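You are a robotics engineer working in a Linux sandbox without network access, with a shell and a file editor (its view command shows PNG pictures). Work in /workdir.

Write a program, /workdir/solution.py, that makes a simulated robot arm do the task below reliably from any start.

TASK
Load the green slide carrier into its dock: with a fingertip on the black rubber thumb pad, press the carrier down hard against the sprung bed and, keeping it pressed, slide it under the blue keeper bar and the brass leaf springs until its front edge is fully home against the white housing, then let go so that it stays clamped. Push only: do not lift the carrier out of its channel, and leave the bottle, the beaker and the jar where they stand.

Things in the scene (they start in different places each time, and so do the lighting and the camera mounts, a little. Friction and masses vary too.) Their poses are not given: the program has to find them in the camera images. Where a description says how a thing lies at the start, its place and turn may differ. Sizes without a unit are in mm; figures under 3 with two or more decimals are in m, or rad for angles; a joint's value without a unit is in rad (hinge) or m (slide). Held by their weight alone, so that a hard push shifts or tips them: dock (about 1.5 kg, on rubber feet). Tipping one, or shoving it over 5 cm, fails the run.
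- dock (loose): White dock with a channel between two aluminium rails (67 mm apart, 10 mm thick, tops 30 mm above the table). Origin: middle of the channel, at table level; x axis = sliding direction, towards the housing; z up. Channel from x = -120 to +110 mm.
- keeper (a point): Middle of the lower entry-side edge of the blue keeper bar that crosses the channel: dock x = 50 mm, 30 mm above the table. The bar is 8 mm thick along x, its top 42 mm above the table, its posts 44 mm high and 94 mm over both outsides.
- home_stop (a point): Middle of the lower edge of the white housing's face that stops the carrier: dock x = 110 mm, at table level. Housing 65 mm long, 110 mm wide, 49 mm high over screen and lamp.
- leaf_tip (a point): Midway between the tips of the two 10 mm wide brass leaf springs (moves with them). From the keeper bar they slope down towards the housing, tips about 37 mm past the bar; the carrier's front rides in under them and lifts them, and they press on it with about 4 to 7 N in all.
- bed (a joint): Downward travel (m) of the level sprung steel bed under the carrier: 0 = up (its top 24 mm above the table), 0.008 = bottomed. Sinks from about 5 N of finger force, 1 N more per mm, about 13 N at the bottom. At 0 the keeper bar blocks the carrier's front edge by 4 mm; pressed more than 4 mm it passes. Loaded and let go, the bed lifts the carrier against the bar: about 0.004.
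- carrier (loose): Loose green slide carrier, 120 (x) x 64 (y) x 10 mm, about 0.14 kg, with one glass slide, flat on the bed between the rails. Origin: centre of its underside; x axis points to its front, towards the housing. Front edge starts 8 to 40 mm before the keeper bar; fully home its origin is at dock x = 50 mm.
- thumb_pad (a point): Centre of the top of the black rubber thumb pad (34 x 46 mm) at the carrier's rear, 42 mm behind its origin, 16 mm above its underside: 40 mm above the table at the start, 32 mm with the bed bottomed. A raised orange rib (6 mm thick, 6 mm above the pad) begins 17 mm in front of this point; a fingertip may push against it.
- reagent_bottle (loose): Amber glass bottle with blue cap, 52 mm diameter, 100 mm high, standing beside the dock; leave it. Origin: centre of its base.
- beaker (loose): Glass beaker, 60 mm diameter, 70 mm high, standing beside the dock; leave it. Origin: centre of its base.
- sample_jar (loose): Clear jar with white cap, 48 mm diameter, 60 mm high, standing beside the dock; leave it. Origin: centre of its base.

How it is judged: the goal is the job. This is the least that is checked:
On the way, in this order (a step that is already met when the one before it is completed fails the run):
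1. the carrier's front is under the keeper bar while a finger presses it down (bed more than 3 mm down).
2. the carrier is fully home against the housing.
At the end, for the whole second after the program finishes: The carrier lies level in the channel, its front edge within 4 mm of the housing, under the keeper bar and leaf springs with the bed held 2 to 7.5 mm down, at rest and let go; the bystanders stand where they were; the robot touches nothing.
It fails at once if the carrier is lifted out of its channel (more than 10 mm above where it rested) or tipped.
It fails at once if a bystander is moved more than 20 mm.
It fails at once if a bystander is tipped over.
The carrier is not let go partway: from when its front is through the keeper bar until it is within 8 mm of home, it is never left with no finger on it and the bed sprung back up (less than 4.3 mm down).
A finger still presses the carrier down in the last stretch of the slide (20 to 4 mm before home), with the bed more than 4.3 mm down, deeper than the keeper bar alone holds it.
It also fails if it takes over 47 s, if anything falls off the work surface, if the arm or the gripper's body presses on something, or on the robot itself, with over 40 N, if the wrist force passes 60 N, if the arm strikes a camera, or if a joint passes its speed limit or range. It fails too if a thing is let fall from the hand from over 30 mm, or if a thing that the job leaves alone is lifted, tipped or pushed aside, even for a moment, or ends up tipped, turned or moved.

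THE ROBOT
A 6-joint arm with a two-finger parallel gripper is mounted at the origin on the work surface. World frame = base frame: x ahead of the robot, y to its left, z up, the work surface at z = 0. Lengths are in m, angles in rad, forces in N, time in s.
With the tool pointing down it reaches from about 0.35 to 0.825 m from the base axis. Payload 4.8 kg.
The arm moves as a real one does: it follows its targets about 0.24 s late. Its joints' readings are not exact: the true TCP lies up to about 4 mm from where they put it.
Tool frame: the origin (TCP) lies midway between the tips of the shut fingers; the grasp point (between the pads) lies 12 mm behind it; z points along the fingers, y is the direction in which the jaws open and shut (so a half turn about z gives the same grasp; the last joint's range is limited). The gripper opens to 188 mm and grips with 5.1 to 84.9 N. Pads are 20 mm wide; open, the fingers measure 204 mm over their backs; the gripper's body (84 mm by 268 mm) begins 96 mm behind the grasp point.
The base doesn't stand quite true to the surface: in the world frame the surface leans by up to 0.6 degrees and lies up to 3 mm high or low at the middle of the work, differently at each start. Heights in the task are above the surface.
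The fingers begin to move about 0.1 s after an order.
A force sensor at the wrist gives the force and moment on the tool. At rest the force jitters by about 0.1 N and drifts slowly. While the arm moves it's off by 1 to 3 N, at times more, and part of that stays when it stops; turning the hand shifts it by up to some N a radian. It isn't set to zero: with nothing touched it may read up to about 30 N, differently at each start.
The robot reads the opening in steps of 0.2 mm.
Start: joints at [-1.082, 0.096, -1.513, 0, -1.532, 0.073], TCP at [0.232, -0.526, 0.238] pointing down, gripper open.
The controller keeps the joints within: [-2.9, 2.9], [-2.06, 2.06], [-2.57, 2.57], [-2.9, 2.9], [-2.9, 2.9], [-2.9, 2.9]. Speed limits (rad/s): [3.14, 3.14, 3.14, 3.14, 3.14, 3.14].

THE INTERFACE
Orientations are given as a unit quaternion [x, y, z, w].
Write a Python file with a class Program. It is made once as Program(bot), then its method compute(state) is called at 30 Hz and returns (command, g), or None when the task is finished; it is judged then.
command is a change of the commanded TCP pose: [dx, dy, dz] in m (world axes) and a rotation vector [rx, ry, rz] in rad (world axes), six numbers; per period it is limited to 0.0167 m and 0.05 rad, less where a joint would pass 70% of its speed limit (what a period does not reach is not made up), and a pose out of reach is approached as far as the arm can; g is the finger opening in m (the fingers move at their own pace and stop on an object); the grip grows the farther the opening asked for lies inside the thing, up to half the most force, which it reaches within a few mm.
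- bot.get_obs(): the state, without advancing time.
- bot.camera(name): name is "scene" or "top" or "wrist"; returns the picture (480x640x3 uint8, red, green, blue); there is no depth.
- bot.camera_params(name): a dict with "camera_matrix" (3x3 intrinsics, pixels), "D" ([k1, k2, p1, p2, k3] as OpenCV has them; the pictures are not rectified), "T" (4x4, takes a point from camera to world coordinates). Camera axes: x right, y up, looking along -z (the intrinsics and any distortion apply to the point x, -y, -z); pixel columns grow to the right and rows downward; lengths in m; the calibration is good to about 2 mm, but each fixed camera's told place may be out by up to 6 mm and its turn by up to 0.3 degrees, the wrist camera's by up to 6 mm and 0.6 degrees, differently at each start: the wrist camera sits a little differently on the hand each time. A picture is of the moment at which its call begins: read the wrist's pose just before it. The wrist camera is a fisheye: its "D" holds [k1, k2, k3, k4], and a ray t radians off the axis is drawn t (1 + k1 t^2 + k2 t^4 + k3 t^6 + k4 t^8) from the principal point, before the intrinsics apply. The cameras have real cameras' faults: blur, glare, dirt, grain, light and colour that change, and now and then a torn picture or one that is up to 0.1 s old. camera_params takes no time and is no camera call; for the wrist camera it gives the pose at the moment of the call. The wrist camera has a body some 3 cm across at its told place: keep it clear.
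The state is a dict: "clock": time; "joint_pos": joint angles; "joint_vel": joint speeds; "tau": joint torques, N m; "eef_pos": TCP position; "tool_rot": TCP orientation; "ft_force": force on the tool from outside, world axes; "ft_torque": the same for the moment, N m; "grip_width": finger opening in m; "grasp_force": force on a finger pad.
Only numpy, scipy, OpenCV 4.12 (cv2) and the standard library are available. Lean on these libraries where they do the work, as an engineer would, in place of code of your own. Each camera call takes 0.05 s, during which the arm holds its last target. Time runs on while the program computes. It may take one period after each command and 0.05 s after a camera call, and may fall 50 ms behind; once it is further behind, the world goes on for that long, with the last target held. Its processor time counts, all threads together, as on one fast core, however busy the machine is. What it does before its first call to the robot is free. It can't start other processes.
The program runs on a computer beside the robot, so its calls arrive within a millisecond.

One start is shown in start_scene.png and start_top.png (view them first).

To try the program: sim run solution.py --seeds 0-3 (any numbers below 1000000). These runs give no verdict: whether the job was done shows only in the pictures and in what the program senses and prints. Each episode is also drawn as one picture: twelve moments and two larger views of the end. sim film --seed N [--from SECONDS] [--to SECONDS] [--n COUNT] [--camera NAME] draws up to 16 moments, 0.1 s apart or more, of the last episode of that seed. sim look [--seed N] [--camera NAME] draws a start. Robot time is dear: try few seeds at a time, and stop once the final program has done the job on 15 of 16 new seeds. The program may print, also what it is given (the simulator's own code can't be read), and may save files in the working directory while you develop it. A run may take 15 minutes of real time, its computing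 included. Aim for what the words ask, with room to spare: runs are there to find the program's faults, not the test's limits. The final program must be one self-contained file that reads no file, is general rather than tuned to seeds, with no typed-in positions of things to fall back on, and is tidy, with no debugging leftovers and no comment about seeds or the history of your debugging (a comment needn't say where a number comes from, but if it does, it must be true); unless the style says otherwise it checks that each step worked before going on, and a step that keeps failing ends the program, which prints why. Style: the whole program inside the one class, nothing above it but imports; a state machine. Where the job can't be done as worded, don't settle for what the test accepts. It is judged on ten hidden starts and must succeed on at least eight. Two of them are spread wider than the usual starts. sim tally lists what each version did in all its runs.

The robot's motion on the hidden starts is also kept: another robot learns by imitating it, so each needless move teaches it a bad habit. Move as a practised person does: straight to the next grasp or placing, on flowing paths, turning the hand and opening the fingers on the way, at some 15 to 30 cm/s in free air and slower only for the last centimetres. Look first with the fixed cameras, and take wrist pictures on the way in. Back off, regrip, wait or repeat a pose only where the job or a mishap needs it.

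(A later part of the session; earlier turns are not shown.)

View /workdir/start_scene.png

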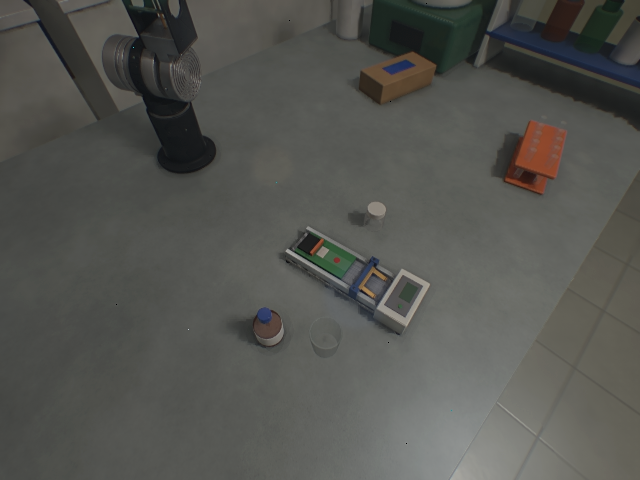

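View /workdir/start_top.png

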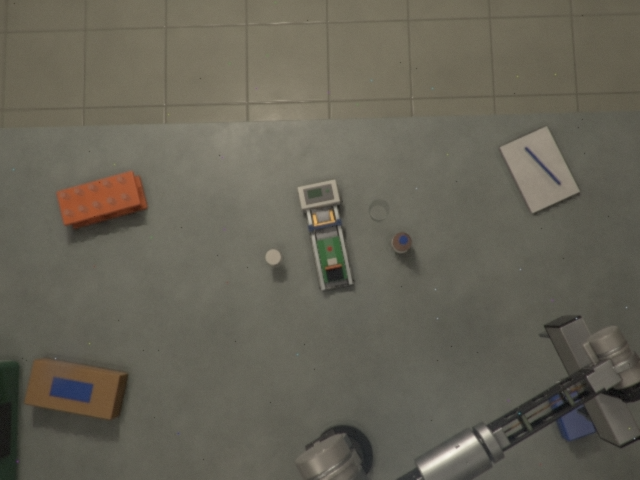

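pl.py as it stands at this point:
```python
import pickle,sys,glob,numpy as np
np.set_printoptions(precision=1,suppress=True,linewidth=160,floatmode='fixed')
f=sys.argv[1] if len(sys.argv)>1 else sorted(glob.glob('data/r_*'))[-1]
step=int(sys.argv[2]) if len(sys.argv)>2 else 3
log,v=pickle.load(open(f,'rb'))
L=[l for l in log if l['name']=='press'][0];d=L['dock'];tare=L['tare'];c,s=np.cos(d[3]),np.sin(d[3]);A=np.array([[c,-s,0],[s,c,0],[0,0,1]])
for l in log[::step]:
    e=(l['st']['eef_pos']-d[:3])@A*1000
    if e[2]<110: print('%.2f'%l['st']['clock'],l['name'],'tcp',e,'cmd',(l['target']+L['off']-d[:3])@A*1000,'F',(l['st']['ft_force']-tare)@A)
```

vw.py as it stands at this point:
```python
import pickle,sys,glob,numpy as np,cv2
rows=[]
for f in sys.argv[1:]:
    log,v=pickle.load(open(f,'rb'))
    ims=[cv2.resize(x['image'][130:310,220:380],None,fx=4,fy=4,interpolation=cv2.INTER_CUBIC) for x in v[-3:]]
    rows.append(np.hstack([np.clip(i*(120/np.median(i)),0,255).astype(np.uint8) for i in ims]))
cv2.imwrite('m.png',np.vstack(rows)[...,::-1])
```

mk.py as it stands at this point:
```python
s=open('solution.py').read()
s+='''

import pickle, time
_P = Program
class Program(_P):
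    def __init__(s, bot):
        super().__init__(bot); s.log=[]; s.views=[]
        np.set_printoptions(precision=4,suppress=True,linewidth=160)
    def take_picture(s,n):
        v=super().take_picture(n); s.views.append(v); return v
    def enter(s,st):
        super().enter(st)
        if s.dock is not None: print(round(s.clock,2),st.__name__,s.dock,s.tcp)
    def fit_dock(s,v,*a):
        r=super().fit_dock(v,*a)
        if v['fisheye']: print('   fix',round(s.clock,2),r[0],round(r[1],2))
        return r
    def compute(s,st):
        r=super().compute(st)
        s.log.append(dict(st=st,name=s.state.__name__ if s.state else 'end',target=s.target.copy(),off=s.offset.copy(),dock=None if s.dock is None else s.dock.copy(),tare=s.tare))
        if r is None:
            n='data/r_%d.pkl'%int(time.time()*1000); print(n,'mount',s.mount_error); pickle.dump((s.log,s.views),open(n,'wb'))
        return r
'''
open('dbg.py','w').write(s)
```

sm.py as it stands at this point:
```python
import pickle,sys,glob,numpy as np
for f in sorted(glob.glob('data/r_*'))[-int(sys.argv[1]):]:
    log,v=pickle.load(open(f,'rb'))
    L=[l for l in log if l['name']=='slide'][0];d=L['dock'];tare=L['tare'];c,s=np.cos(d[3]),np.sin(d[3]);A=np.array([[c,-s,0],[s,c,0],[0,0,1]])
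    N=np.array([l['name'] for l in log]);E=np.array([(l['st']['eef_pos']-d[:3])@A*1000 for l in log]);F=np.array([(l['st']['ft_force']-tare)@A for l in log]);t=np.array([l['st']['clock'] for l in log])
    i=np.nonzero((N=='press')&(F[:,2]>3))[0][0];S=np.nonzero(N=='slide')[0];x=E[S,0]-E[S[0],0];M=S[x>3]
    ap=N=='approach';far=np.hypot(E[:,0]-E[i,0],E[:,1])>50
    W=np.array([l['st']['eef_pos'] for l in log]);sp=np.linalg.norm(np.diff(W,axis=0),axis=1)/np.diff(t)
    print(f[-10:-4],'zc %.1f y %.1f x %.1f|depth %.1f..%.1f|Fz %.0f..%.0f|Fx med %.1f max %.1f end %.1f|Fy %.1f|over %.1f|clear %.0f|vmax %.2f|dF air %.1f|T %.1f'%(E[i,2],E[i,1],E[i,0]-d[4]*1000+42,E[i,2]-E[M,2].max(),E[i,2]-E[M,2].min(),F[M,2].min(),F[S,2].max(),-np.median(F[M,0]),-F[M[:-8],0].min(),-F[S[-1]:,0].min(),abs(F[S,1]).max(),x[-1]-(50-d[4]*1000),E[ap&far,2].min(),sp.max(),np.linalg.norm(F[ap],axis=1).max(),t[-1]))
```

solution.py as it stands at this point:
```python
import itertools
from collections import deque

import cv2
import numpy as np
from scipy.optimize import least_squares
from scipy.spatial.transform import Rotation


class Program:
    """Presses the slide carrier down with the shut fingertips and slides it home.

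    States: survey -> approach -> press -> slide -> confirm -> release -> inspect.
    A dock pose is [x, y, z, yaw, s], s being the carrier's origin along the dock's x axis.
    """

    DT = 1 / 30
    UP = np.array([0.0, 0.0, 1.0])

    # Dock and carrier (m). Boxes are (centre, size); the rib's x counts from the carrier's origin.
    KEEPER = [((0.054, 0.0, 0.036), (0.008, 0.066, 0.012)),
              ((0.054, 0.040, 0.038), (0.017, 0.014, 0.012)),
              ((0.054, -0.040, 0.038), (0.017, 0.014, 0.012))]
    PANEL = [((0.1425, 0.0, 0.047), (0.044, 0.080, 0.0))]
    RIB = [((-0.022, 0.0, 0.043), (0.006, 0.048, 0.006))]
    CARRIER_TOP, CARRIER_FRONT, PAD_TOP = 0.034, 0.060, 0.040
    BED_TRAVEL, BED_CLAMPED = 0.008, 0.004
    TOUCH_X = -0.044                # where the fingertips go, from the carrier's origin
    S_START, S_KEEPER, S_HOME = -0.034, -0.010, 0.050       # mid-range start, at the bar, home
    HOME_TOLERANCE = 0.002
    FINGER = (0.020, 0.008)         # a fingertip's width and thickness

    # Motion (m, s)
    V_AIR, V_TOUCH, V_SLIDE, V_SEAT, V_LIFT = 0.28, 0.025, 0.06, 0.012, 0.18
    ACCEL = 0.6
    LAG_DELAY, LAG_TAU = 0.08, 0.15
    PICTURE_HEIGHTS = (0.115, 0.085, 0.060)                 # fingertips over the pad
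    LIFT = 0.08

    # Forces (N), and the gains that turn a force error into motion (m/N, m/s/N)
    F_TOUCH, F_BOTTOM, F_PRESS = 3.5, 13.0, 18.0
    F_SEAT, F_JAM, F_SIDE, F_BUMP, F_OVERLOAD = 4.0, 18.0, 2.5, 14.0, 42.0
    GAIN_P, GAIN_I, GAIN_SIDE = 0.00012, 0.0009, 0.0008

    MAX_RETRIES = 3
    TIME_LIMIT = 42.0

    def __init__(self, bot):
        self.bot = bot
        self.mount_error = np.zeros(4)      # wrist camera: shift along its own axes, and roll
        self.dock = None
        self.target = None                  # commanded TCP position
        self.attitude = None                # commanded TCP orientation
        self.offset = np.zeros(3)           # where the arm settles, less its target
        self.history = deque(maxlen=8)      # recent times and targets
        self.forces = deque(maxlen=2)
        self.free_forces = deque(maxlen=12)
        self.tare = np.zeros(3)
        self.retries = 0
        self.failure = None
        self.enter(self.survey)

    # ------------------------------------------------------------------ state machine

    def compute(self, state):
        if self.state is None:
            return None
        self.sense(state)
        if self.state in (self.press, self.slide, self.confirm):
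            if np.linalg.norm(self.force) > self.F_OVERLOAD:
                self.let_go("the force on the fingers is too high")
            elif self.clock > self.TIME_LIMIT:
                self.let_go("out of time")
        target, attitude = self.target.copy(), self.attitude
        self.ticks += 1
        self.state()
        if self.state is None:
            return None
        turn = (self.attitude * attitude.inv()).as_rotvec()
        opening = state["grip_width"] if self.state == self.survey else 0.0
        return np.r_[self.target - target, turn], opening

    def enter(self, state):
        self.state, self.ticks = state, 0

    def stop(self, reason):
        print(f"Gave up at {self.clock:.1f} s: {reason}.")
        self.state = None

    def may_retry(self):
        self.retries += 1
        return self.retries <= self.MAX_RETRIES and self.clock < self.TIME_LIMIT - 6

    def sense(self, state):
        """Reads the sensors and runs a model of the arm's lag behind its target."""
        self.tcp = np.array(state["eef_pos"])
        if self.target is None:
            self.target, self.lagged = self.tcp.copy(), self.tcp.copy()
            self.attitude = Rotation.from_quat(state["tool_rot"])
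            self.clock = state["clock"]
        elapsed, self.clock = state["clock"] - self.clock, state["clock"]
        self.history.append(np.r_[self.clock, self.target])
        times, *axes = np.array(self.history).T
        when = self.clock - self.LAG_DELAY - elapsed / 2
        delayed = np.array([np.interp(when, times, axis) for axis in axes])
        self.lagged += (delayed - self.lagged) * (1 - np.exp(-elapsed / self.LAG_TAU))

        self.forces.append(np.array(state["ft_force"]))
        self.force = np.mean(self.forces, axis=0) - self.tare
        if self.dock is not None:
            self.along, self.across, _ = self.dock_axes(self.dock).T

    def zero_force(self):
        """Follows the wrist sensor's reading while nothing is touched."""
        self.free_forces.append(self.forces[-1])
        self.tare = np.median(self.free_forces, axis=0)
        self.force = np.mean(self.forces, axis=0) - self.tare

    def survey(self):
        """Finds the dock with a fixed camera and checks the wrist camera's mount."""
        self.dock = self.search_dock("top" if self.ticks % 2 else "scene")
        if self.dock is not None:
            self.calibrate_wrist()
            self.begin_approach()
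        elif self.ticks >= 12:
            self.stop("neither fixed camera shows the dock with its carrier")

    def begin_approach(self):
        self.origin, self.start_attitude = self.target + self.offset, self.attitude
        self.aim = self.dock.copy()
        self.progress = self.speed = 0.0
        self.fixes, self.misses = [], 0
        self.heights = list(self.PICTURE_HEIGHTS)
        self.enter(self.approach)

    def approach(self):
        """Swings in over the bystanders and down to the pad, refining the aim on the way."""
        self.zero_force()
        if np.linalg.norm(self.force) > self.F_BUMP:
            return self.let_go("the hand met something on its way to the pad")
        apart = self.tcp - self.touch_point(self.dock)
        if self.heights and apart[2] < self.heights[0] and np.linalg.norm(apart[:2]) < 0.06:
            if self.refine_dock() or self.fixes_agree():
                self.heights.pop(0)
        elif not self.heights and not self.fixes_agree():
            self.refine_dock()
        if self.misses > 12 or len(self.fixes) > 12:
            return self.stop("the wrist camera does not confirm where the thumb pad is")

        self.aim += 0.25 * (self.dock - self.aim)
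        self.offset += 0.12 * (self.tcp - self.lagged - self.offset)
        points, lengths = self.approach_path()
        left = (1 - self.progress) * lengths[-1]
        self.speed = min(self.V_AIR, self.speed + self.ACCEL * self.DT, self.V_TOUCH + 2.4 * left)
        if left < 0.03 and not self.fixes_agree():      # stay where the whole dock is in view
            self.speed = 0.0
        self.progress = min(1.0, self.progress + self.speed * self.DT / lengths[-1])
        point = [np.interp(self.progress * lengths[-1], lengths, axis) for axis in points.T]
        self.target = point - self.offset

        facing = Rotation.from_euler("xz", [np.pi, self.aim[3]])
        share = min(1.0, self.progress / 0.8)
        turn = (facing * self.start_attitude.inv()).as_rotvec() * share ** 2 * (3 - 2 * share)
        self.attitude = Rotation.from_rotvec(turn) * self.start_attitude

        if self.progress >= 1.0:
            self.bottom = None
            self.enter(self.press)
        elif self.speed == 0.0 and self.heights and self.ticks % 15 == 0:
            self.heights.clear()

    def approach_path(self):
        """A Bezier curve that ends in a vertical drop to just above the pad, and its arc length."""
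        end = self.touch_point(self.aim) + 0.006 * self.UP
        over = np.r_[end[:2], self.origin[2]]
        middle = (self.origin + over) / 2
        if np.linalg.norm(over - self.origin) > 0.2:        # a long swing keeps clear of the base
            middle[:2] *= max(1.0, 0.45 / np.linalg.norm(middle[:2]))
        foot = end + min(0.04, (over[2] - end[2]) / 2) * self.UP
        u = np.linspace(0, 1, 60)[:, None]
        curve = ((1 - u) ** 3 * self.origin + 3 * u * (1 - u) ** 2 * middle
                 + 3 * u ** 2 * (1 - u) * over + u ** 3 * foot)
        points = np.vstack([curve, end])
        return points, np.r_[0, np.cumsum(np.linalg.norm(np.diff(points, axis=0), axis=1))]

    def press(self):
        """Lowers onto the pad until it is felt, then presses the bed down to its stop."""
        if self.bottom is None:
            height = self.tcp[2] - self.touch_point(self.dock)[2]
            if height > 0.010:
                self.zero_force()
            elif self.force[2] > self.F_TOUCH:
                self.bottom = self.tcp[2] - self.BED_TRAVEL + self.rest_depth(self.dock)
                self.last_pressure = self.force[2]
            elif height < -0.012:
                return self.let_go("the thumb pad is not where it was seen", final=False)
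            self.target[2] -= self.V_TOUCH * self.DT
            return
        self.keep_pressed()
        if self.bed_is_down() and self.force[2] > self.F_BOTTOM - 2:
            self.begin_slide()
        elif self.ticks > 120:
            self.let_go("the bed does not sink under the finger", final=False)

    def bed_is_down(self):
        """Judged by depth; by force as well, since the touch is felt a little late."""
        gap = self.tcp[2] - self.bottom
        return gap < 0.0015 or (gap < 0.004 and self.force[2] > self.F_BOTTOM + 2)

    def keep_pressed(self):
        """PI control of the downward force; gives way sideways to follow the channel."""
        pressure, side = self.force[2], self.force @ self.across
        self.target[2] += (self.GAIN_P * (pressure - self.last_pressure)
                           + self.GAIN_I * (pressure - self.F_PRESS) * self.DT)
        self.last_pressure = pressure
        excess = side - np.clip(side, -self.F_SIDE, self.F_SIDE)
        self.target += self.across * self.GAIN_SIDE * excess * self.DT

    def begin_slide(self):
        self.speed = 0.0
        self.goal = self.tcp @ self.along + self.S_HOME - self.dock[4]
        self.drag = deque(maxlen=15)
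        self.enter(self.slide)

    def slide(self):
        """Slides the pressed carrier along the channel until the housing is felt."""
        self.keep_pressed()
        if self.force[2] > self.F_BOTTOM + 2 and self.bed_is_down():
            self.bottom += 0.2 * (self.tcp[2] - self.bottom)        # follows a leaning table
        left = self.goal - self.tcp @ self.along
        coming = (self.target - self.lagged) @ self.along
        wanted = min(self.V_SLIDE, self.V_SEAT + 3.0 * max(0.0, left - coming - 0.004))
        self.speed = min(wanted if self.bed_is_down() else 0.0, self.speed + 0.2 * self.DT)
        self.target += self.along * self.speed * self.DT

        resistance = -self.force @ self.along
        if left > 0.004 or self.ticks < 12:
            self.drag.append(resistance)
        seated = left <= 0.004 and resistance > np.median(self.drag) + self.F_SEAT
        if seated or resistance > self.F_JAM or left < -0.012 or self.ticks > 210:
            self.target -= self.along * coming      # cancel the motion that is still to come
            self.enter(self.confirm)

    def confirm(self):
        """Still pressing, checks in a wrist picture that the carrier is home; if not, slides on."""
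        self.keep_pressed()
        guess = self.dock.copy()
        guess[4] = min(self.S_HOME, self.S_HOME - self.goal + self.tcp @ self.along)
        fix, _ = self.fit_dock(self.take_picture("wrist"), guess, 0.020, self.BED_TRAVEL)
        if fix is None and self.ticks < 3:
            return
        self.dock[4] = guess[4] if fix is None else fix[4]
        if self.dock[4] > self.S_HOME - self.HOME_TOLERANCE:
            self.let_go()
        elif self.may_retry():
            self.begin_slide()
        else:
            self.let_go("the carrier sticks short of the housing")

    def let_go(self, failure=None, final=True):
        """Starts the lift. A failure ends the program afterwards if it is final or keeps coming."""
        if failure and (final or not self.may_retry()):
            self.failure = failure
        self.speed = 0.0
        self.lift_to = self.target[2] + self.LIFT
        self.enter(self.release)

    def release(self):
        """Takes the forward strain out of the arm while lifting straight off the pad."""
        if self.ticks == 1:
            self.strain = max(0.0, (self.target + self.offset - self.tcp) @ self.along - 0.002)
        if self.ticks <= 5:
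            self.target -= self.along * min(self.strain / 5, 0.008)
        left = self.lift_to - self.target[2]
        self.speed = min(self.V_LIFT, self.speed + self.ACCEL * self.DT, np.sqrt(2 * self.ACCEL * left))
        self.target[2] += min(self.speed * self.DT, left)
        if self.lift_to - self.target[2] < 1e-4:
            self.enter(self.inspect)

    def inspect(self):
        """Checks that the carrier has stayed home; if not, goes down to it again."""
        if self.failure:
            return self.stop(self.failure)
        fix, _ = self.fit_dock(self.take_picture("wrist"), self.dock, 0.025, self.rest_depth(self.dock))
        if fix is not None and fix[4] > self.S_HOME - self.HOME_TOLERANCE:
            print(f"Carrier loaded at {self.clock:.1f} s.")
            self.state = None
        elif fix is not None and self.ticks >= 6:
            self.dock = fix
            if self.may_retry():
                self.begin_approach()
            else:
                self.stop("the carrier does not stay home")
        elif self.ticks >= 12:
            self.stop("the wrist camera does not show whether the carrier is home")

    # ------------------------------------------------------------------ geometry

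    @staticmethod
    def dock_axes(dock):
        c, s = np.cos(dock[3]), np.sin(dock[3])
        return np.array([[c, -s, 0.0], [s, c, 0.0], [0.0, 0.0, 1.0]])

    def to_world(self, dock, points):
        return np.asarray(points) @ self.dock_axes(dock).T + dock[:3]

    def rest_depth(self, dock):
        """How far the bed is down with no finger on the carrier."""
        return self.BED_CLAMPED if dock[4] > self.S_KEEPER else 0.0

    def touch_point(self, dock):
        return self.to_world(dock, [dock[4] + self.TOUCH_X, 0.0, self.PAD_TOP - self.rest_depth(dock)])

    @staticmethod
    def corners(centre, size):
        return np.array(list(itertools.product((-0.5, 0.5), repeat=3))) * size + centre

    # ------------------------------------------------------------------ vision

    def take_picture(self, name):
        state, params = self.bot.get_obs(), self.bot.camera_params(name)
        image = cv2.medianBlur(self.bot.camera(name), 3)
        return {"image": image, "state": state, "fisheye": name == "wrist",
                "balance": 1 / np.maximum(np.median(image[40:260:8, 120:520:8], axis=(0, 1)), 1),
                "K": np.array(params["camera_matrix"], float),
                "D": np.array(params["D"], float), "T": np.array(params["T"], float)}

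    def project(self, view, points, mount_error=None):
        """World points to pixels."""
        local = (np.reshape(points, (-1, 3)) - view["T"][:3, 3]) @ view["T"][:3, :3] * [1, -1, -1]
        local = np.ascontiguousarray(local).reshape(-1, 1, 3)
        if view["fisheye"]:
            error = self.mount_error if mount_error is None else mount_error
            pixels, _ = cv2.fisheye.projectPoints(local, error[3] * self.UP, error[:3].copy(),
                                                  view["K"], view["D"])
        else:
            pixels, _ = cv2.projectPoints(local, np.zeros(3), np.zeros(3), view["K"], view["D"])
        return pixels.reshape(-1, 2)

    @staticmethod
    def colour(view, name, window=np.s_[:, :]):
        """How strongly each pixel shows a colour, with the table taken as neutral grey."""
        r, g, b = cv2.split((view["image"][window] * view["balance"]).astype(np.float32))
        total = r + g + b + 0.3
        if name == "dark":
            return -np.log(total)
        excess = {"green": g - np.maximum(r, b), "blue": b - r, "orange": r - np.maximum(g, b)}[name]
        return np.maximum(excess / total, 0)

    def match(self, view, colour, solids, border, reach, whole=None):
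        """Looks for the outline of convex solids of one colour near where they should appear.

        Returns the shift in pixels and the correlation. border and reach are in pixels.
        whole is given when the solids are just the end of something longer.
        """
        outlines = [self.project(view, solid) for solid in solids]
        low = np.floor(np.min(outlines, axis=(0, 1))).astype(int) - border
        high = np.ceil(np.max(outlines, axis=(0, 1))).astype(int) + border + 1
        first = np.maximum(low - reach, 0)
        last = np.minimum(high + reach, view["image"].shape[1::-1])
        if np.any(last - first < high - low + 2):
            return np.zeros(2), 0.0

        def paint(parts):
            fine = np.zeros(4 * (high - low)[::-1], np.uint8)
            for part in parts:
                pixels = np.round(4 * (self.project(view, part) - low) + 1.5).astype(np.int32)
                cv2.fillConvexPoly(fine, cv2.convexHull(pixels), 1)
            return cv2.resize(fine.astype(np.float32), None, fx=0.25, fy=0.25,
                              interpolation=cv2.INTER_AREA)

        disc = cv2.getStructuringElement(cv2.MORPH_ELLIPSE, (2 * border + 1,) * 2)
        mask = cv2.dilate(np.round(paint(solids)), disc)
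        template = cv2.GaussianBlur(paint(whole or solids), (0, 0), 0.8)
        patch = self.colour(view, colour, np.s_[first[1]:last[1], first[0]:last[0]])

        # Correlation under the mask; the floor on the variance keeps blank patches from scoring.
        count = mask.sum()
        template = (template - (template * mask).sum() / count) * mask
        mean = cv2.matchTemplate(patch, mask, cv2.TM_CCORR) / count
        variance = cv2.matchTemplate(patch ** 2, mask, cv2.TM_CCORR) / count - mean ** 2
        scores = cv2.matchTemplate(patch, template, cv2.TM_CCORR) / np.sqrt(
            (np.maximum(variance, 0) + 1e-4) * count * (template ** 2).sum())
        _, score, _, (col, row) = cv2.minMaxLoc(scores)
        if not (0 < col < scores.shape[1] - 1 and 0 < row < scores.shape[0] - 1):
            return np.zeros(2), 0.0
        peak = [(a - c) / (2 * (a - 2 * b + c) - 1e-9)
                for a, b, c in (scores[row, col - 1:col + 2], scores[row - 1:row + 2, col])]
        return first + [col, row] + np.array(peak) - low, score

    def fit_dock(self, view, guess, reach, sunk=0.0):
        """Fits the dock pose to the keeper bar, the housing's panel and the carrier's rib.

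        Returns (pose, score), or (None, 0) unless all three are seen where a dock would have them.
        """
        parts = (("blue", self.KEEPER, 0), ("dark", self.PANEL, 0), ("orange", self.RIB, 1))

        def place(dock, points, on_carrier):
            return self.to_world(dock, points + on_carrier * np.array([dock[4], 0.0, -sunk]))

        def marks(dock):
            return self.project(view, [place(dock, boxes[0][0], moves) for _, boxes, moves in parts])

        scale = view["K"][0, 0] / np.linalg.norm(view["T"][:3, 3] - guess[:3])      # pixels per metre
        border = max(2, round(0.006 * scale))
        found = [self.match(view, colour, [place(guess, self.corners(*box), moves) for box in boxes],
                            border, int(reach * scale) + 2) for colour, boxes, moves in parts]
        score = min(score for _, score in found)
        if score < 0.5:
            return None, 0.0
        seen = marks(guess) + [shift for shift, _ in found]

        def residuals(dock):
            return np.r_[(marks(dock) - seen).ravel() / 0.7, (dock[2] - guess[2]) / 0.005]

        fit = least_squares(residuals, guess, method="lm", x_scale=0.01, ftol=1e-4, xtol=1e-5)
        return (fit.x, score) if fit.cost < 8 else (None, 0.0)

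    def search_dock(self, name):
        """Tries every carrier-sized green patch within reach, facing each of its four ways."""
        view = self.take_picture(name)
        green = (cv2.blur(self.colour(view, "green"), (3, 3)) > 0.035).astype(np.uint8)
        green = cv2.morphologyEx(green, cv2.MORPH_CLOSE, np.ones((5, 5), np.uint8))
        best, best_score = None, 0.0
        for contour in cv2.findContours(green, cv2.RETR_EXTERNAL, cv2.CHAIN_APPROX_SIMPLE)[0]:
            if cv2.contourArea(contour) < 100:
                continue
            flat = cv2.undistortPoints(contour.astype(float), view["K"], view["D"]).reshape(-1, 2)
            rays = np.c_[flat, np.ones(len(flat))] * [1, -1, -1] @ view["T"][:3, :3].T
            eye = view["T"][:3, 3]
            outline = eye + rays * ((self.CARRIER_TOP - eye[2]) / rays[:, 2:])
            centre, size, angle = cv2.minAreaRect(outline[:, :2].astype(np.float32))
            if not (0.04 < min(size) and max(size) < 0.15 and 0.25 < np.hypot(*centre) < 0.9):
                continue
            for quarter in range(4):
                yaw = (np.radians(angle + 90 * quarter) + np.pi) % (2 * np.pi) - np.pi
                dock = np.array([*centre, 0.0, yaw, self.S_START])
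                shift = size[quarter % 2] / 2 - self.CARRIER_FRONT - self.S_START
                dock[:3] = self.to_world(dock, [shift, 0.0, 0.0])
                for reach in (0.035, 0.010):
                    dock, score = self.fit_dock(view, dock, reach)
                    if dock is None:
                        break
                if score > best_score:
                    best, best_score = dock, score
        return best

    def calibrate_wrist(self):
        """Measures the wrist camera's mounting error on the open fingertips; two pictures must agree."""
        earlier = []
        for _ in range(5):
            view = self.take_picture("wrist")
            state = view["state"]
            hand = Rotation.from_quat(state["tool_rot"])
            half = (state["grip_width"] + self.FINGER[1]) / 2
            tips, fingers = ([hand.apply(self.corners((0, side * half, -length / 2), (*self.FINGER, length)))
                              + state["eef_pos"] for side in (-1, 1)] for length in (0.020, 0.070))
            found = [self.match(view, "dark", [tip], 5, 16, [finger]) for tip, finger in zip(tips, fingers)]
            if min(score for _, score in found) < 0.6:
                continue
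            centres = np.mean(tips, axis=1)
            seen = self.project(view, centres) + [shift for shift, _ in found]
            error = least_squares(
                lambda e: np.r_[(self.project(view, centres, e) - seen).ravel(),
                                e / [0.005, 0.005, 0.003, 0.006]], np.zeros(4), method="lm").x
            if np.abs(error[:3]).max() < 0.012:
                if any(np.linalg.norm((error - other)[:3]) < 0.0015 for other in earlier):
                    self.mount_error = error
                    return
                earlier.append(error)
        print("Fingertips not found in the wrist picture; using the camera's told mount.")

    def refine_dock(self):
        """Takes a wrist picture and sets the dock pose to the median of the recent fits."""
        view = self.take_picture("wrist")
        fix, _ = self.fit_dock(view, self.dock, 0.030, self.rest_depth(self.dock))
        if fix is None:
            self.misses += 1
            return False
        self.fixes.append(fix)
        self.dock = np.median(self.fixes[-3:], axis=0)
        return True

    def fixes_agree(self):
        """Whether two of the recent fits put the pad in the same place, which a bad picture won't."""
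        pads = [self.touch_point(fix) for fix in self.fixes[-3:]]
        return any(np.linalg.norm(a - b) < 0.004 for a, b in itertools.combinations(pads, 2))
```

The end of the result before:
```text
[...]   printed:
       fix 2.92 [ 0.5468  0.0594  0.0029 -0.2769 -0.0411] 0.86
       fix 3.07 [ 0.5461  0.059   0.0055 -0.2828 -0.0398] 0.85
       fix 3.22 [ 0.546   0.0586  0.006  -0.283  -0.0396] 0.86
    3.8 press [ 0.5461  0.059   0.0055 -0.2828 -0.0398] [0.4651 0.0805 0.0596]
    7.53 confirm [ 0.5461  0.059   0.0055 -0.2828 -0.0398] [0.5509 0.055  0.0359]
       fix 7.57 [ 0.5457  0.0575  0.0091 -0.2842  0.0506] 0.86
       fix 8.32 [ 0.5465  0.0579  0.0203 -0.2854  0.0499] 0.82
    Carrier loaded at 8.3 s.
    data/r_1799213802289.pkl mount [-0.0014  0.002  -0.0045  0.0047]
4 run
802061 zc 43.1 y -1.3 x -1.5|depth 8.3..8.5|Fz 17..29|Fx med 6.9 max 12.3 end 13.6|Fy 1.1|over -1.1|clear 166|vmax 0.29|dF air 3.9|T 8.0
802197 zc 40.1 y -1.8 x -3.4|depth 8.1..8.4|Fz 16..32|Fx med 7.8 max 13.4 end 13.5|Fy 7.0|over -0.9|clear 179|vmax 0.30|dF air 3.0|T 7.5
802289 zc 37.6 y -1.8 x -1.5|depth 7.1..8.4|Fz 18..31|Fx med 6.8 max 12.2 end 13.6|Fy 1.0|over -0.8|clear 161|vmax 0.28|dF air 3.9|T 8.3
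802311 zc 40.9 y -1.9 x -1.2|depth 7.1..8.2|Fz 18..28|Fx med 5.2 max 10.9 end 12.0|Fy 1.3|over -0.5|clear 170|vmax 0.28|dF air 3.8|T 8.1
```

```bash
cd /workdir; python3 pl.py data/r_1799213802197.pkl 3 | tail -42
```

```bash
cd /workdir; ls pics | tail -6; python3 vw.py data/r_1799213802061.pkl data/r_1799213802197.pkl
```

View /workdir/m.png

```text
3.30 press tcp [-73.9  -1.6  50.6] cmd [-72.3   0.0  44.3] F [ 0.2 -0.0  0.2]
3.40 press tcp [-73.7  -1.7  47.7] cmd [-72.3   0.0  41.8] F [-0.1 -0.5 -0.1]
3.50 press tcp [-73.6  -1.8  45.1] cmd [-72.3   0.0  39.3] F [-0.3 -0.1  0.3]
3.60 press tcp [-73.6  -1.8  42.6] cmd [-72.3   0.0  36.8] F [-0.1  0.1  0.5]
3.70 press tcp [-73.6  -1.8  40.1] cmd [-72.3   0.0  34.3] F [-0.6 -0.2  3.5]
3.80 press tcp [-73.6  -1.8  38.8] cmd [-72.3   0.0  33.0] F [-0.1  0.1  6.2]
3.90 press tcp [-73.6  -1.8  36.9] cmd [-72.3   0.0  32.2] F [0.1 0.5 8.1]
4.00 press tcp [-73.7  -1.8  35.5] cmd [-72.3   0.0  31.5] F [0.5 1.2 9.5]
4.10 press tcp [-73.7  -1.8  34.6] cmd [-72.3   0.0  31.0] F [ 0.3  1.1 10.3]
4.20 press tcp [-73.7  -1.8  33.9] cmd [-72.3   0.0  30.4] F [ 0.2  1.3 10.9]
4.30 slide tcp [-73.7  -1.8  33.3] cmd [-72.0   0.0  29.9] F [ 0.1  1.3 12.0]
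4.40 slide tcp [-73.7  -1.8  32.8] cmd [-70.0   0.0  29.4] F [ 0.0  1.6 12.2]
4.50 slide tcp [-73.7  -1.8  32.1] cmd [-66.0   0.0  29.2] F [-0.2  1.8 15.5]
4.60 slide tcp [-73.6  -1.9  31.8] cmd [-60.3   0.1  31.1] F [-4.9  5.0 28.4]
4.70 slide tcp [-72.7  -2.6  31.8] cmd [-54.3   0.3  32.7] F [-7.7  3.4 28.7]
4.80 slide tcp [-69.3  -3.3  31.9] cmd [-48.3   0.3  32.8] F [-7.9  3.4 25.0]
4.90 slide tcp [-65.0  -3.3  31.9] cmd [-42.3   0.4  33.1] F [-7.1  3.5 22.8]
5.00 slide tcp [-59.9  -3.4  32.0] cmd [-36.3   0.5  33.1] F [-6.5  3.1 19.3]
5.10 slide tcp [-54.0  -3.4  32.0] cmd [-30.3   0.6  32.9] F [-5.8  3.0 18.0]
5.20 slide tcp [-48.0  -3.4  32.0] cmd [-24.3   0.6  32.9] F [-6.3  2.9 17.9]
5.30 slide tcp [-42.2  -3.4  32.0] cmd [-18.3   0.6  32.7] F [-5.6  2.2 16.7]
5.40 slide tcp [-36.2  -3.4  32.0] cmd [-12.3   0.6  32.7] F [-5.6  2.2 17.5]
5.50 slide tcp [-30.2  -3.4  31.9] cmd [-6.3  0.6 32.6] F [-7.1  3.2 17.8]
5.60 slide tcp [-24.2  -3.4  31.9] cmd [-1.1  0.6 32.7] F [-6.2  2.8 18.3]
5.70 slide tcp [-19.6  -3.4  31.9] cmd [ 2.8  0.6 32.9] F [-10.1   2.8  20.6]
5.80 slide tcp [-15.7  -3.5  31.8] cmd [ 6.1  0.8 33.7] F [-10.7   4.8  21.9]
5.90 slide tcp [-12.4  -3.5  31.8] cmd [ 8.8  1.0 34.1] F [-13.5   6.2  23.0]
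6.00 slide tcp [-7.6 -3.5 31.9] cmd [10.7  1.3 33.6] F [-7.1  2.7 16.1]
6.10 slide tcp [-4.3 -3.5 31.9] cmd [12.0  1.3 33.3] F [-7.8  3.4 16.1]
6.20 slide tcp [-1.7 -3.5 31.9] cmd [13.2  1.4 33.1] F [-8.1  3.4 15.9]
6.30 slide tcp [ 0.3 -3.5 31.8] cmd [14.4  1.4 33.1] F [-8.3  2.9 17.1]
6.40 slide tcp [ 1.9 -3.5 31.8] cmd [15.6  1.5 33.1] F [-8.6  3.3 17.4]
6.50 slide tcp [ 3.4 -3.5 31.8] cmd [16.8  1.5 33.2] F [-7.7  3.5 18.1]
6.60 slide tcp [ 3.6 -3.5 31.8] cmd [18.0  1.7 33.5] F [-11.0   4.9  20.5]
6.70 release tcp [ 3.7 -3.5 31.7] cmd [16.0  1.9 34.1] F [-12.8   5.3  21.9]
6.85 release tcp [ 3.7 -3.5 31.8] cmd [ 9.8  1.9 38.1] F [-13.3   4.1  21.0]
6.95 release tcp [ 3.7 -3.5 31.8] cmd [ 5.7  1.9 48.1] F [-11.4   3.0  16.2]
7.05 release tcp [ 3.6 -3.4 33.8] cmd [ 5.7  1.9 64.1] F [-3.4 -0.3  4.1]
7.15 release tcp [ 3.8 -2.9 40.5] cmd [ 5.7  1.9 82.1] F [ 0.2 -0.4 -1.2]
7.25 release tcp [ 2.2 -2.4 51.5] cmd [ 5.7  1.9 99.1] F [-0.9 -0.2 -2.4]
7.35 release tcp [ 0.0 -1.2 68.2] cmd [  5.7   1.9 110.3] F [-0.7 -0.3  0.4]
7.45 end tcp [ 2.2 -1.0 85.2] cmd [  5.7   1.9 114.0] F [-0.4 -0.1  1.6]
```

```text
look_3.png
look_4.png
look_5.png
look_6.png
look_7.png
look_8.png
```

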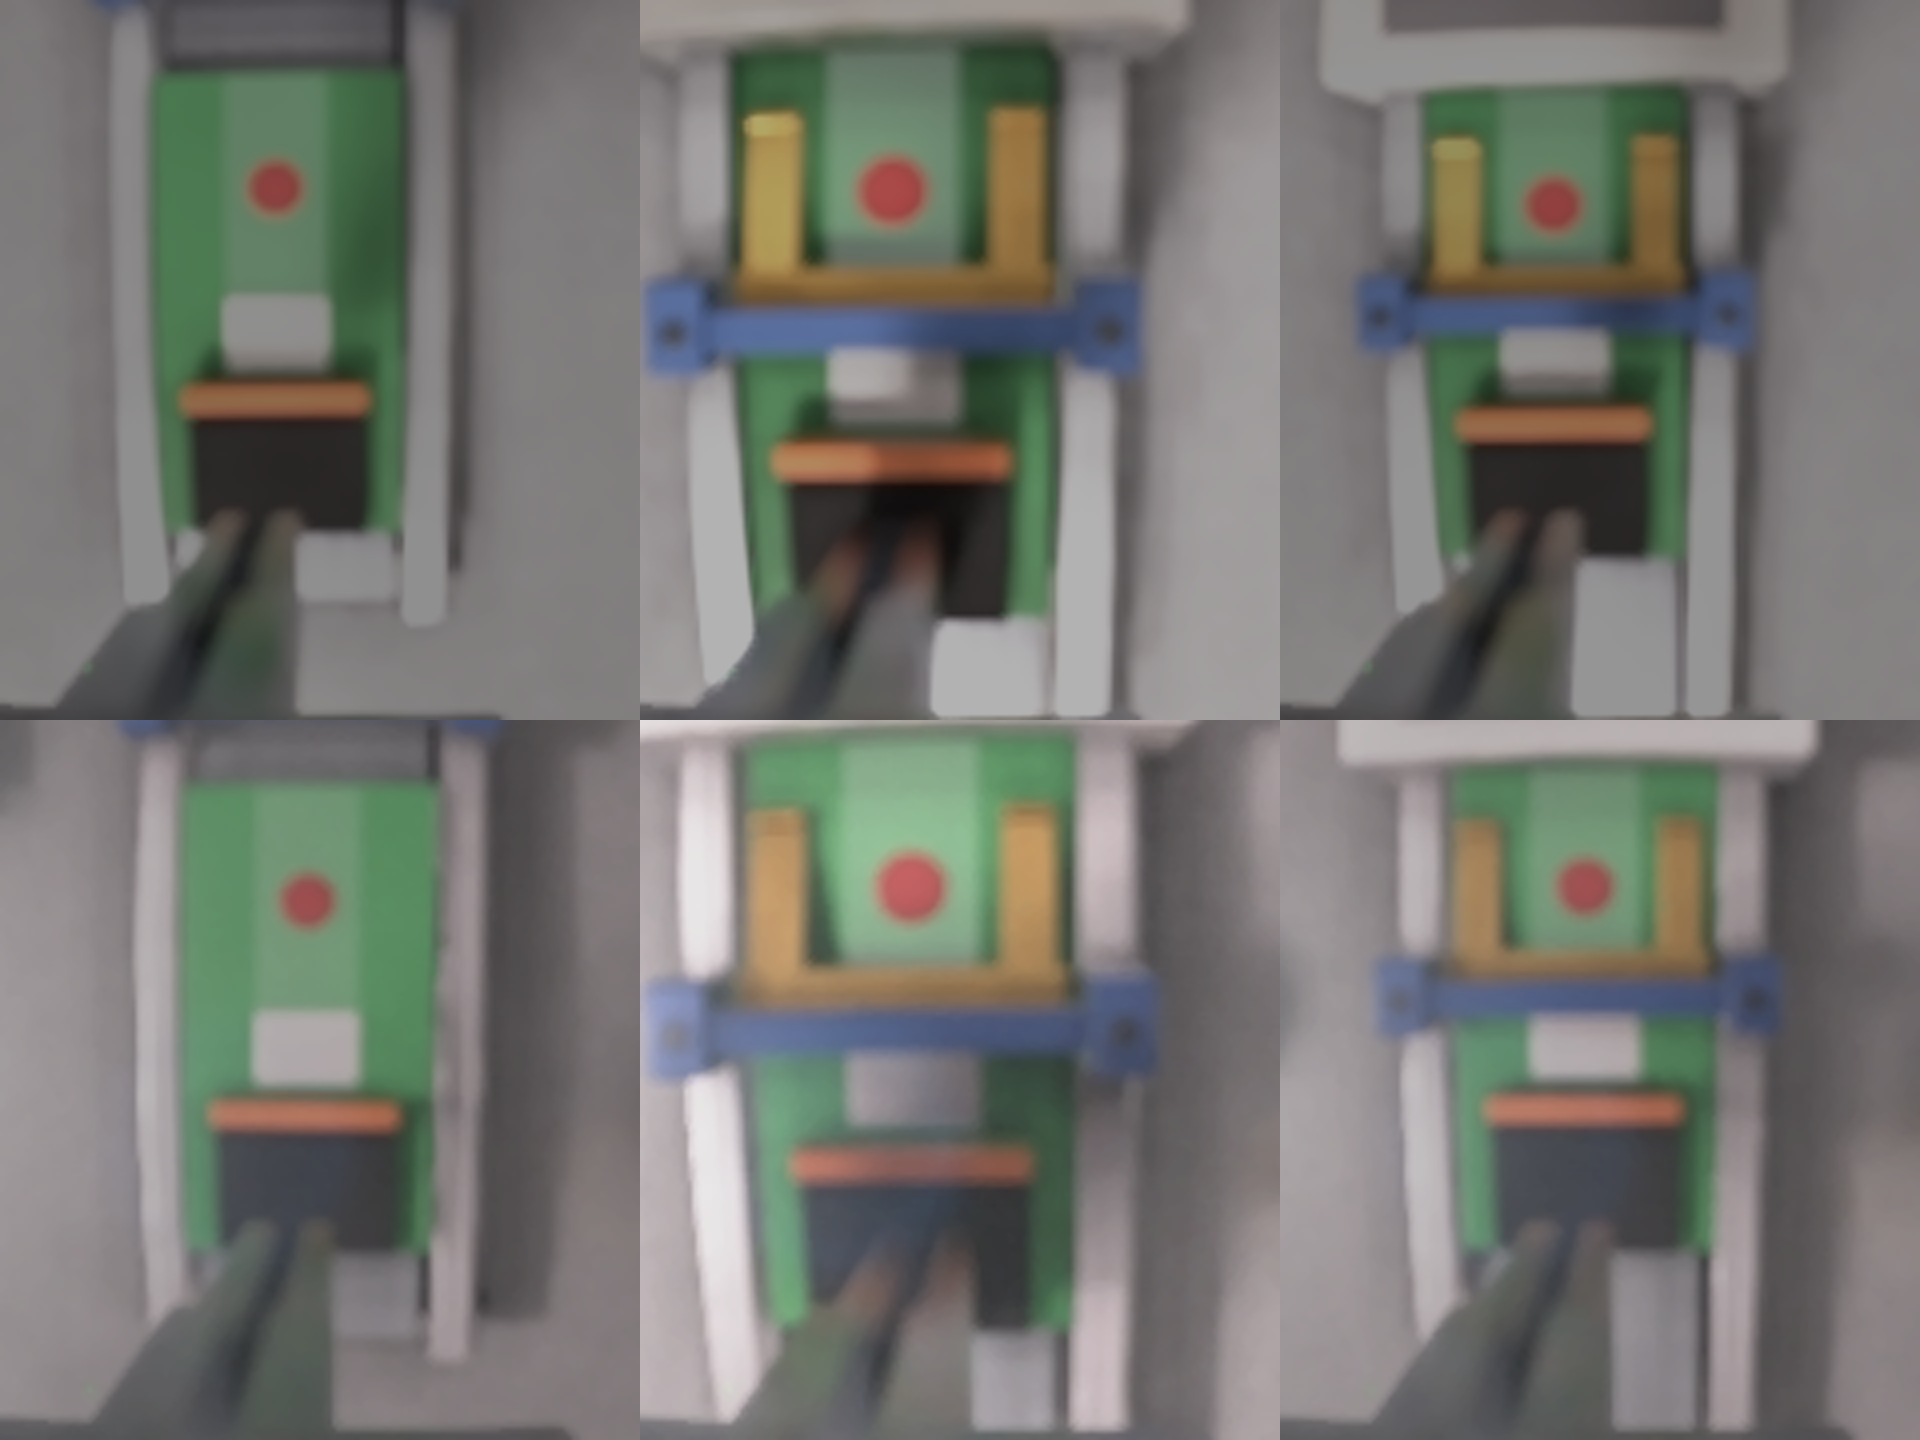

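```bash
cd /workdir; python3 - <<'E'
s=open('solution.py').read()
def rep(a,b):
    global s
    assert s.count(a)==1,a
    s=s.replace(a,b)
rep("PICTURE_HEIGHTS = (0.115, 0.085, 0.060)                 # fingertips over the pad","PICTURE_RANGES = (0.170, 0.130, 0.075)                  # from the fingertips to the pad")
rep("HOME_TOLERANCE = 0.002","HOME_TOLERANCE = 0.0025")
rep("4.0, 18.0, 2.5, 14.0, 42.0","4.0, 20.0, 1.5, 14.0, 45.0")
rep("0.00012, 0.0009, 0.0008","0.00012, 0.0009, 0.0015")
rep('''        self.fixes, self.misses = [], 0
        self.heights = list(self.PICTURE_HEIGHTS)
''','''        self.fixes, self.pictures, self.confirmed = [], 0, False
''')
a=s.index('            return self.let_go("the hand met');b=s.index("        self.aim += 0.25")
s=s[:a]+'''            self.target = self.lagged.copy()
            return self.let_go("the hand met something on its way to the pad")
        distance = np.linalg.norm(self.tcp - self.touch_point(self.dock))
        due = sum(distance < limit for limit in self.PICTURE_RANGES)
        if self.pictures < due or (self.pictures >= 2 and not self.confirmed):
            self.refine_dock()
        if not self.confirmed and (self.pictures > 20 or self.ticks > 300):
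            return self.stop("the wrist camera does not confirm where the thumb pad is")

'''+s[b:]
rep("if left < 0.03 and not self.fixes_agree():      # stay where the whole dock is in view","if left < 0.04 and not self.confirmed:")
rep('''        elif self.speed == 0.0 and self.heights and self.ticks % 15 == 0:
            self.heights.clear()
''','')
a=s.index("    def refine_dock")
s=s[:a]+'''    def refine_dock(self):
        """Takes a wrist picture; its fit counts once it agrees with another, as a stale one won't."""
        self.pictures += 1
        fix, _ = self.fit_dock(self.take_picture("wrist"), self.dock, 0.030, self.rest_depth(self.dock))
        if fix is None:
            return
        for earlier in reversed(self.fixes):
            if np.linalg.norm(self.touch_point(fix) - self.touch_point(earlier)) < 0.004:
                self.dock, self.confirmed = (fix + earlier) / 2, True
                break
        self.fixes.append(fix)
'''
rep('''        Returns (pose, score), or (None, 0) unless all three are seen where a dock would have them.
''','''        Returns (pose, score), or (None, 0) unless they are seen where a dock would have them.
        A wrist picture may lack the panel, which lies at the edge of its view.
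''')
rep('''        score = min(score for _, score in found)
        if score < 0.5:
            return None, 0.0
''','''        scores = np.array([score for _, score in found])
        used = np.array([True, scores[1] > 0.6 or not view["fisheye"], True])
        if scores[used].min() < 0.5:
            return None, 0.0
''')
rep("(marks(dock) - seen).ravel()","(marks(dock) - seen)[used].ravel()")
rep("        return (fit.x, score) if fit.cost < 8 else (None, 0.0)","""        if fit.cost > 8 or not -0.070 < fit.x[4] < self.S_HOME + 0.006:
            return None, 0.0
        return fit.x, scores[used].min()""")
open('solution.py','w').write(s)
E
python3 mk.py
# fault injection A: top camera blind, first two wrist fixes lost, false stop mid-slide
cp dbg.py fa.py; cat >> fa.py <<'E'
_Q=Program
class Program(_Q):
    n=0; hit=False
    def search_dock(s,name):
        d=super().search_dock(name); return None if name=='top' else d
    def fit_dock(s,v,*a):
        if v['fisheye']:
            s.n+=1
            if s.n<=3: return None,0.
        return super().fit_dock(v,*a)
    def slide(s):
        s.F_JAM=-9 if (not s.hit and s.ticks==30) else 20
        if s.F_JAM<0: s.hit=True
        super().slide()
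E
# fault injection B: lets go early, so it has to go down again
cp dbg.py fb.py; cat >> fb.py <<'E'
_Q=Program
class Program(_Q):
    hit=False
    def slide(s):
        super().slide()
        if not s.hit and s.goal-s.tcp@s.along<0.008:
            s.hit=True; s.dock[4]=0.05; s.let_go()
E
sim run fa.py --seeds 14; python3 sm.py 1; sim run fb.py --seeds 15; python3 pl.py $(ls data/r_*|tail -1) 5 | tail -28
```

```text
seed 14: ran (9.6 s)
  peaks (forces smoothed over 0.04 s; joint_speed as a share of its limit): {'wrist_N': 30.61, 'joint_speed': 0.26}
  printed:
    0.08 approach [ 0.5085 -0.1199  0.0016  0.3322 -0.0305] [ 0.2342 -0.5263  0.2354]
       fix 2.38 [ 0.512  -0.1217  0.0042  0.326  -0.03  ] 0.85
       fix 2.47 [ 0.5118 -0.1219  0.0048  0.3259 -0.0297] 0.88
    3.25 press [ 0.5119 -0.1218  0.0045  0.326  -0.0298] [ 0.4411 -0.1462  0.059 ]
    4.42 slide [ 0.5119 -0.1218  0.0045  0.326  -0.0298] [ 0.4417 -0.1457  0.0359]
    5.42 confirm [ 0.5119 -0.1218  0.0045  0.326  -0.0298] [ 0.4683 -0.1383  0.0348]
       fix 5.45 [ 0.5121 -0.1233  0.0069  0.3318  0.001 ] 0.88
    5.45 slide [ 0.5119 -0.1218  0.0045  0.326   0.001 ] [ 0.4701 -0.1377  0.0348]
    7.47 confirm [ 0.5119 -0.1218  0.0045  0.326   0.001 ] [ 0.5178 -0.1215  0.035 ]
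       fix 7.5 [ 0.5123 -0.1232  0.0068  0.3324  0.051 ] 0.85
    7.5 release [ 0.5119 -0.1218  0.0045  0.326   0.051 ] [ 0.5178 -0.1215  0.035 ]
    8.22 inspect [ 0.5119 -0.1218  0.0045  0.326   0.051 ] [ 0.5167 -0.1139  0.0823]
       fix 8.25 [ 0.5123 -0.1228  0.0072  0.3337  0.0505] 0.86
    Carrier loaded at 8.2 s.
    data/r_1799213895327.pkl mount [ 0.0007  0.0036 -0.0019 -0.0025]
seed 14 drawn, picture: /workdir/pics/film_10_14.png
1 run
895327 zc 38.2 y -0.1 x -2.3|depth 7.6..8.3|Fz 16..31|Fx med 7.4 max 12.3 end 13.5|Fy 6.5|over -0.0|clear 177|vmax 0.28|dF air 4.6|T 8.2
seed 15: ran (14.0 s)
  peaks (forces smoothed over 0.04 s; joint_speed as a share of its limit): {'wrist_N': 26.01, 'joint_speed': 0.21}
  printed:
    0.0 approach [ 0.598   0.2052  0.0007 -0.4117 -0.034 ] [ 0.2337 -0.5239  0.2323]
       fix 3.25 [ 0.6019  0.2026  0.001  -0.4068 -0.0331] 0.82
       fix 3.4 [ 0.6018  0.2026  0.0009 -0.4066 -0.0331] 0.8
       fix 3.75 [ 0.604   0.2056 -0.0059 -0.4099 -0.0321] 0.76
    4.37 press [ 0.6018  0.2026  0.0009 -0.4067 -0.0331] [0.5315 0.2321 0.0558]
    5.4 slide [ 0.6018  0.2026  0.0009 -0.4067 -0.0331] [0.5308 0.2327 0.0356]
    7.3 release [ 0.6018  0.2026  0.0009 -0.4067  0.05  ] [0.6005 0.2037 0.0342]
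    7.97 inspect [ 0.6018  0.2026  0.0009 -0.4067  0.05  ] [0.6027 0.2017 0.0797]
       fix 8.0 [ 0.6021  0.2021  0.0051 -0.4124  0.0462] 0.82
       fix 8.08 [ 0.6018  0.2023  0.0049 -0.4144  0.0465] 0.84
       fix 8.17 [ 0.6018  0.2023  0.0045 -0.4133  0.0464] 0.83
       fix 8.25 [ 0.6018  0.2025  0.0046 -0.4137  0.0465] 0.85
       fix 8.33 [ 0.6017  0.2023  0.0044 -0.4131  0.0465] 0.85
       fix 8.42 [ 0.6017  0.2023  0.0043 -0.4124  0.0463] 0.84
    8.42 approach [ 0.6017  0.2023  0.0043 -0.4124  0.0463] [0.6025 0.2015 0.1116]
       fix 8.5 [ 0.6017  0.2023  0.005  -0.4133  0.0465] 0.84
       fix 8.58 [ 0.6017  0.2024  0.005  -0.4144  0.0465] 0.84
       fix 8.67 [ 0.6016  0.2024  0.0051 -0.4139  0.0465] 0.83
    9.55 press [ 0.6017  0.2024  0.005  -0.4141  0.0465] [0.6031 0.2008 0.0553]
    10.42 slide [ 0.6017  0.2024  0.005  -0.4141  0.0465] [0.6034 0.201  0.0343]
    10.88 confirm [ 0.6017  0.2024  0.005  -0.4141  0.0465] [0.6035 0.2009 0.0341]
       fix 10.92 [ 0.6024  0.2017  0.0046 -0.4132  0.0469] 0.82
    10.92 slide [ 0.6017  0.2024  0.005  -0.4141  0.0469] [0.6035 0.2009 0.0341]
    11.87 confirm [ 0.6017  0.2024  0.005  -0.4141  0.0469] [0.6066 0.1995 0.0342]
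       fix 11.9 [ 0.6025  0.2017  0.0047 -0.4131  0.0502] 0.82
    11.9 release [ 0.6017  0.2024  0.005  -0.4141  0.0502] [0.6066 0.1995 0.0342]
    12.62 inspect [ 0.6017  0.2024  0.005  -0.4141  0.0502] [0.6076 0.1975 0.0802]
       fix 12.65 [ 0.6019  0.2019  0.0061 -0.4116  0.0502] 0.84
    Carrier loaded at 12.7 s.
    data/r_1799213910949.pkl mount [-0.006   0.0017 -0.0047 -0.002 ]
seed 15 drawn, picture: /workdir/pics/film_11_15.png
1 run
7.13 slide tcp [-6.6  0.5 33.3] cmd [ 7.2 -0.1 33.3] F [-7.1  0.0 18.6]
7.30 release tcp [-1.6  0.5 33.3] cmd [ 9.3 -0.1 33.3] F [-7.4 -0.3 18.2]
7.47 release tcp [ 1.1  0.4 33.3] cmd [ 1.1 -0.1 43.3] F [-6.0  0.5 16.4]
7.63 release tcp [ 1.2  0.1 34.5] cmd [ 1.1 -0.1 69.3] F [-1.8  1.5  6.1]
7.80 release tcp [-2.6 -4.3 48.6] cmd [ 1.1 -0.1 98.3] F [-0.5 -0.3 -0.7]
7.97 inspect tcp [ 1.2 -0.5 78.8] cmd [  1.1  -0.1 113.2] F [-0.5  0.0  0.0]
8.33 inspect tcp [  1.2  -0.5 109.5] cmd [  1.1  -0.1 113.2] F [-0.2  0.1 -0.0]
9.08 approach tcp [ 4.1  1.7 99.5] cmd [ 1.9 -0.8 65.9] F [ 0.7  0.7 -0.0]
9.25 approach tcp [ 2.7 -0.3 77.8] cmd [ 1.7 -0.8 54.8] F [-0.4  0.3  0.2]
9.42 approach tcp [ 1.9 -1.1 62.3] cmd [ 1.9 -0.5 48.6] F [-0.3  0.7 -0.3]
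9.58 press tcp [ 1.9 -1.1 52.8] cmd [ 2.1 -0.2 44.7] F [-0.3 -0.5 -0.0]
9.75 press tcp [ 2.1 -0.9 47.0] cmd [ 2.1 -0.2 40.5] F [ 0.0 -0.5  0.3]
9.92 press tcp [ 2.1 -0.9 42.3] cmd [ 2.1 -0.2 36.3] F [0.2 0.5 0.4]
10.08 press tcp [ 2.1 -0.9 38.0] cmd [ 2.1 -0.2 32.2] F [0.1 0.4 1.0]
10.25 press tcp [ 2.1 -0.9 35.4] cmd [ 2.1 -0.2 29.8] F [-0.7  0.1  7.9]
10.42 slide tcp [ 2.1 -0.9 33.4] cmd [ 2.1 -0.2 29.2] F [-0.9  0.7 12.6]
10.58 slide tcp [ 2.1 -0.9 33.3] cmd [ 3.9 -0.2 29.4] F [-2.2 -0.0 17.8]
10.75 slide tcp [ 2.1 -0.9 33.1] cmd [ 5.9 -0.2 30.7] F [-3.9 -0.9 24.9]
10.92 slide tcp [ 2.2 -0.9 33.1] cmd [ 4.9 -0.3 32.3] F [-7.3 -1.6 26.3]
11.13 slide tcp [ 2.2 -0.9 33.2] cmd [ 6.7 -0.4 32.8] F [-6.4 -0.4 23.1]
11.30 slide tcp [ 2.2 -0.9 33.2] cmd [ 8.7 -0.4 32.8] F [-6.7 -0.3 19.9]
11.47 slide tcp [ 2.7 -0.9 33.2] cmd [10.7 -0.4 33.2] F [-7.2 -0.1 19.9]
11.63 slide tcp [ 4.7 -0.9 33.3] cmd [12.7 -0.4 33.3] F [-7.5  0.2 19.0]
11.80 slide tcp [ 5.5 -0.9 33.3] cmd [14.7 -0.4 33.6] F [-9.6  0.3 20.0]
12.02 release tcp [ 5.6 -0.9 33.2] cmd [10.6 -0.4 36.0] F [-12.2  -0.3  20.8]
12.18 release tcp [ 5.6 -1.0 33.3] cmd [ 7.3 -0.4 52.7] F [-9.8  1.5 18.6]
12.35 release tcp [ 6.4 -2.1 38.2] cmd [ 7.3 -0.4 82.0] F [-0.3 -0.0  0.3]
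12.52 release tcp [ 4.9 -4.4 60.9] cmd [  7.3  -0.4 107.3] F [ 0.1 -0.7 -0.3]
```

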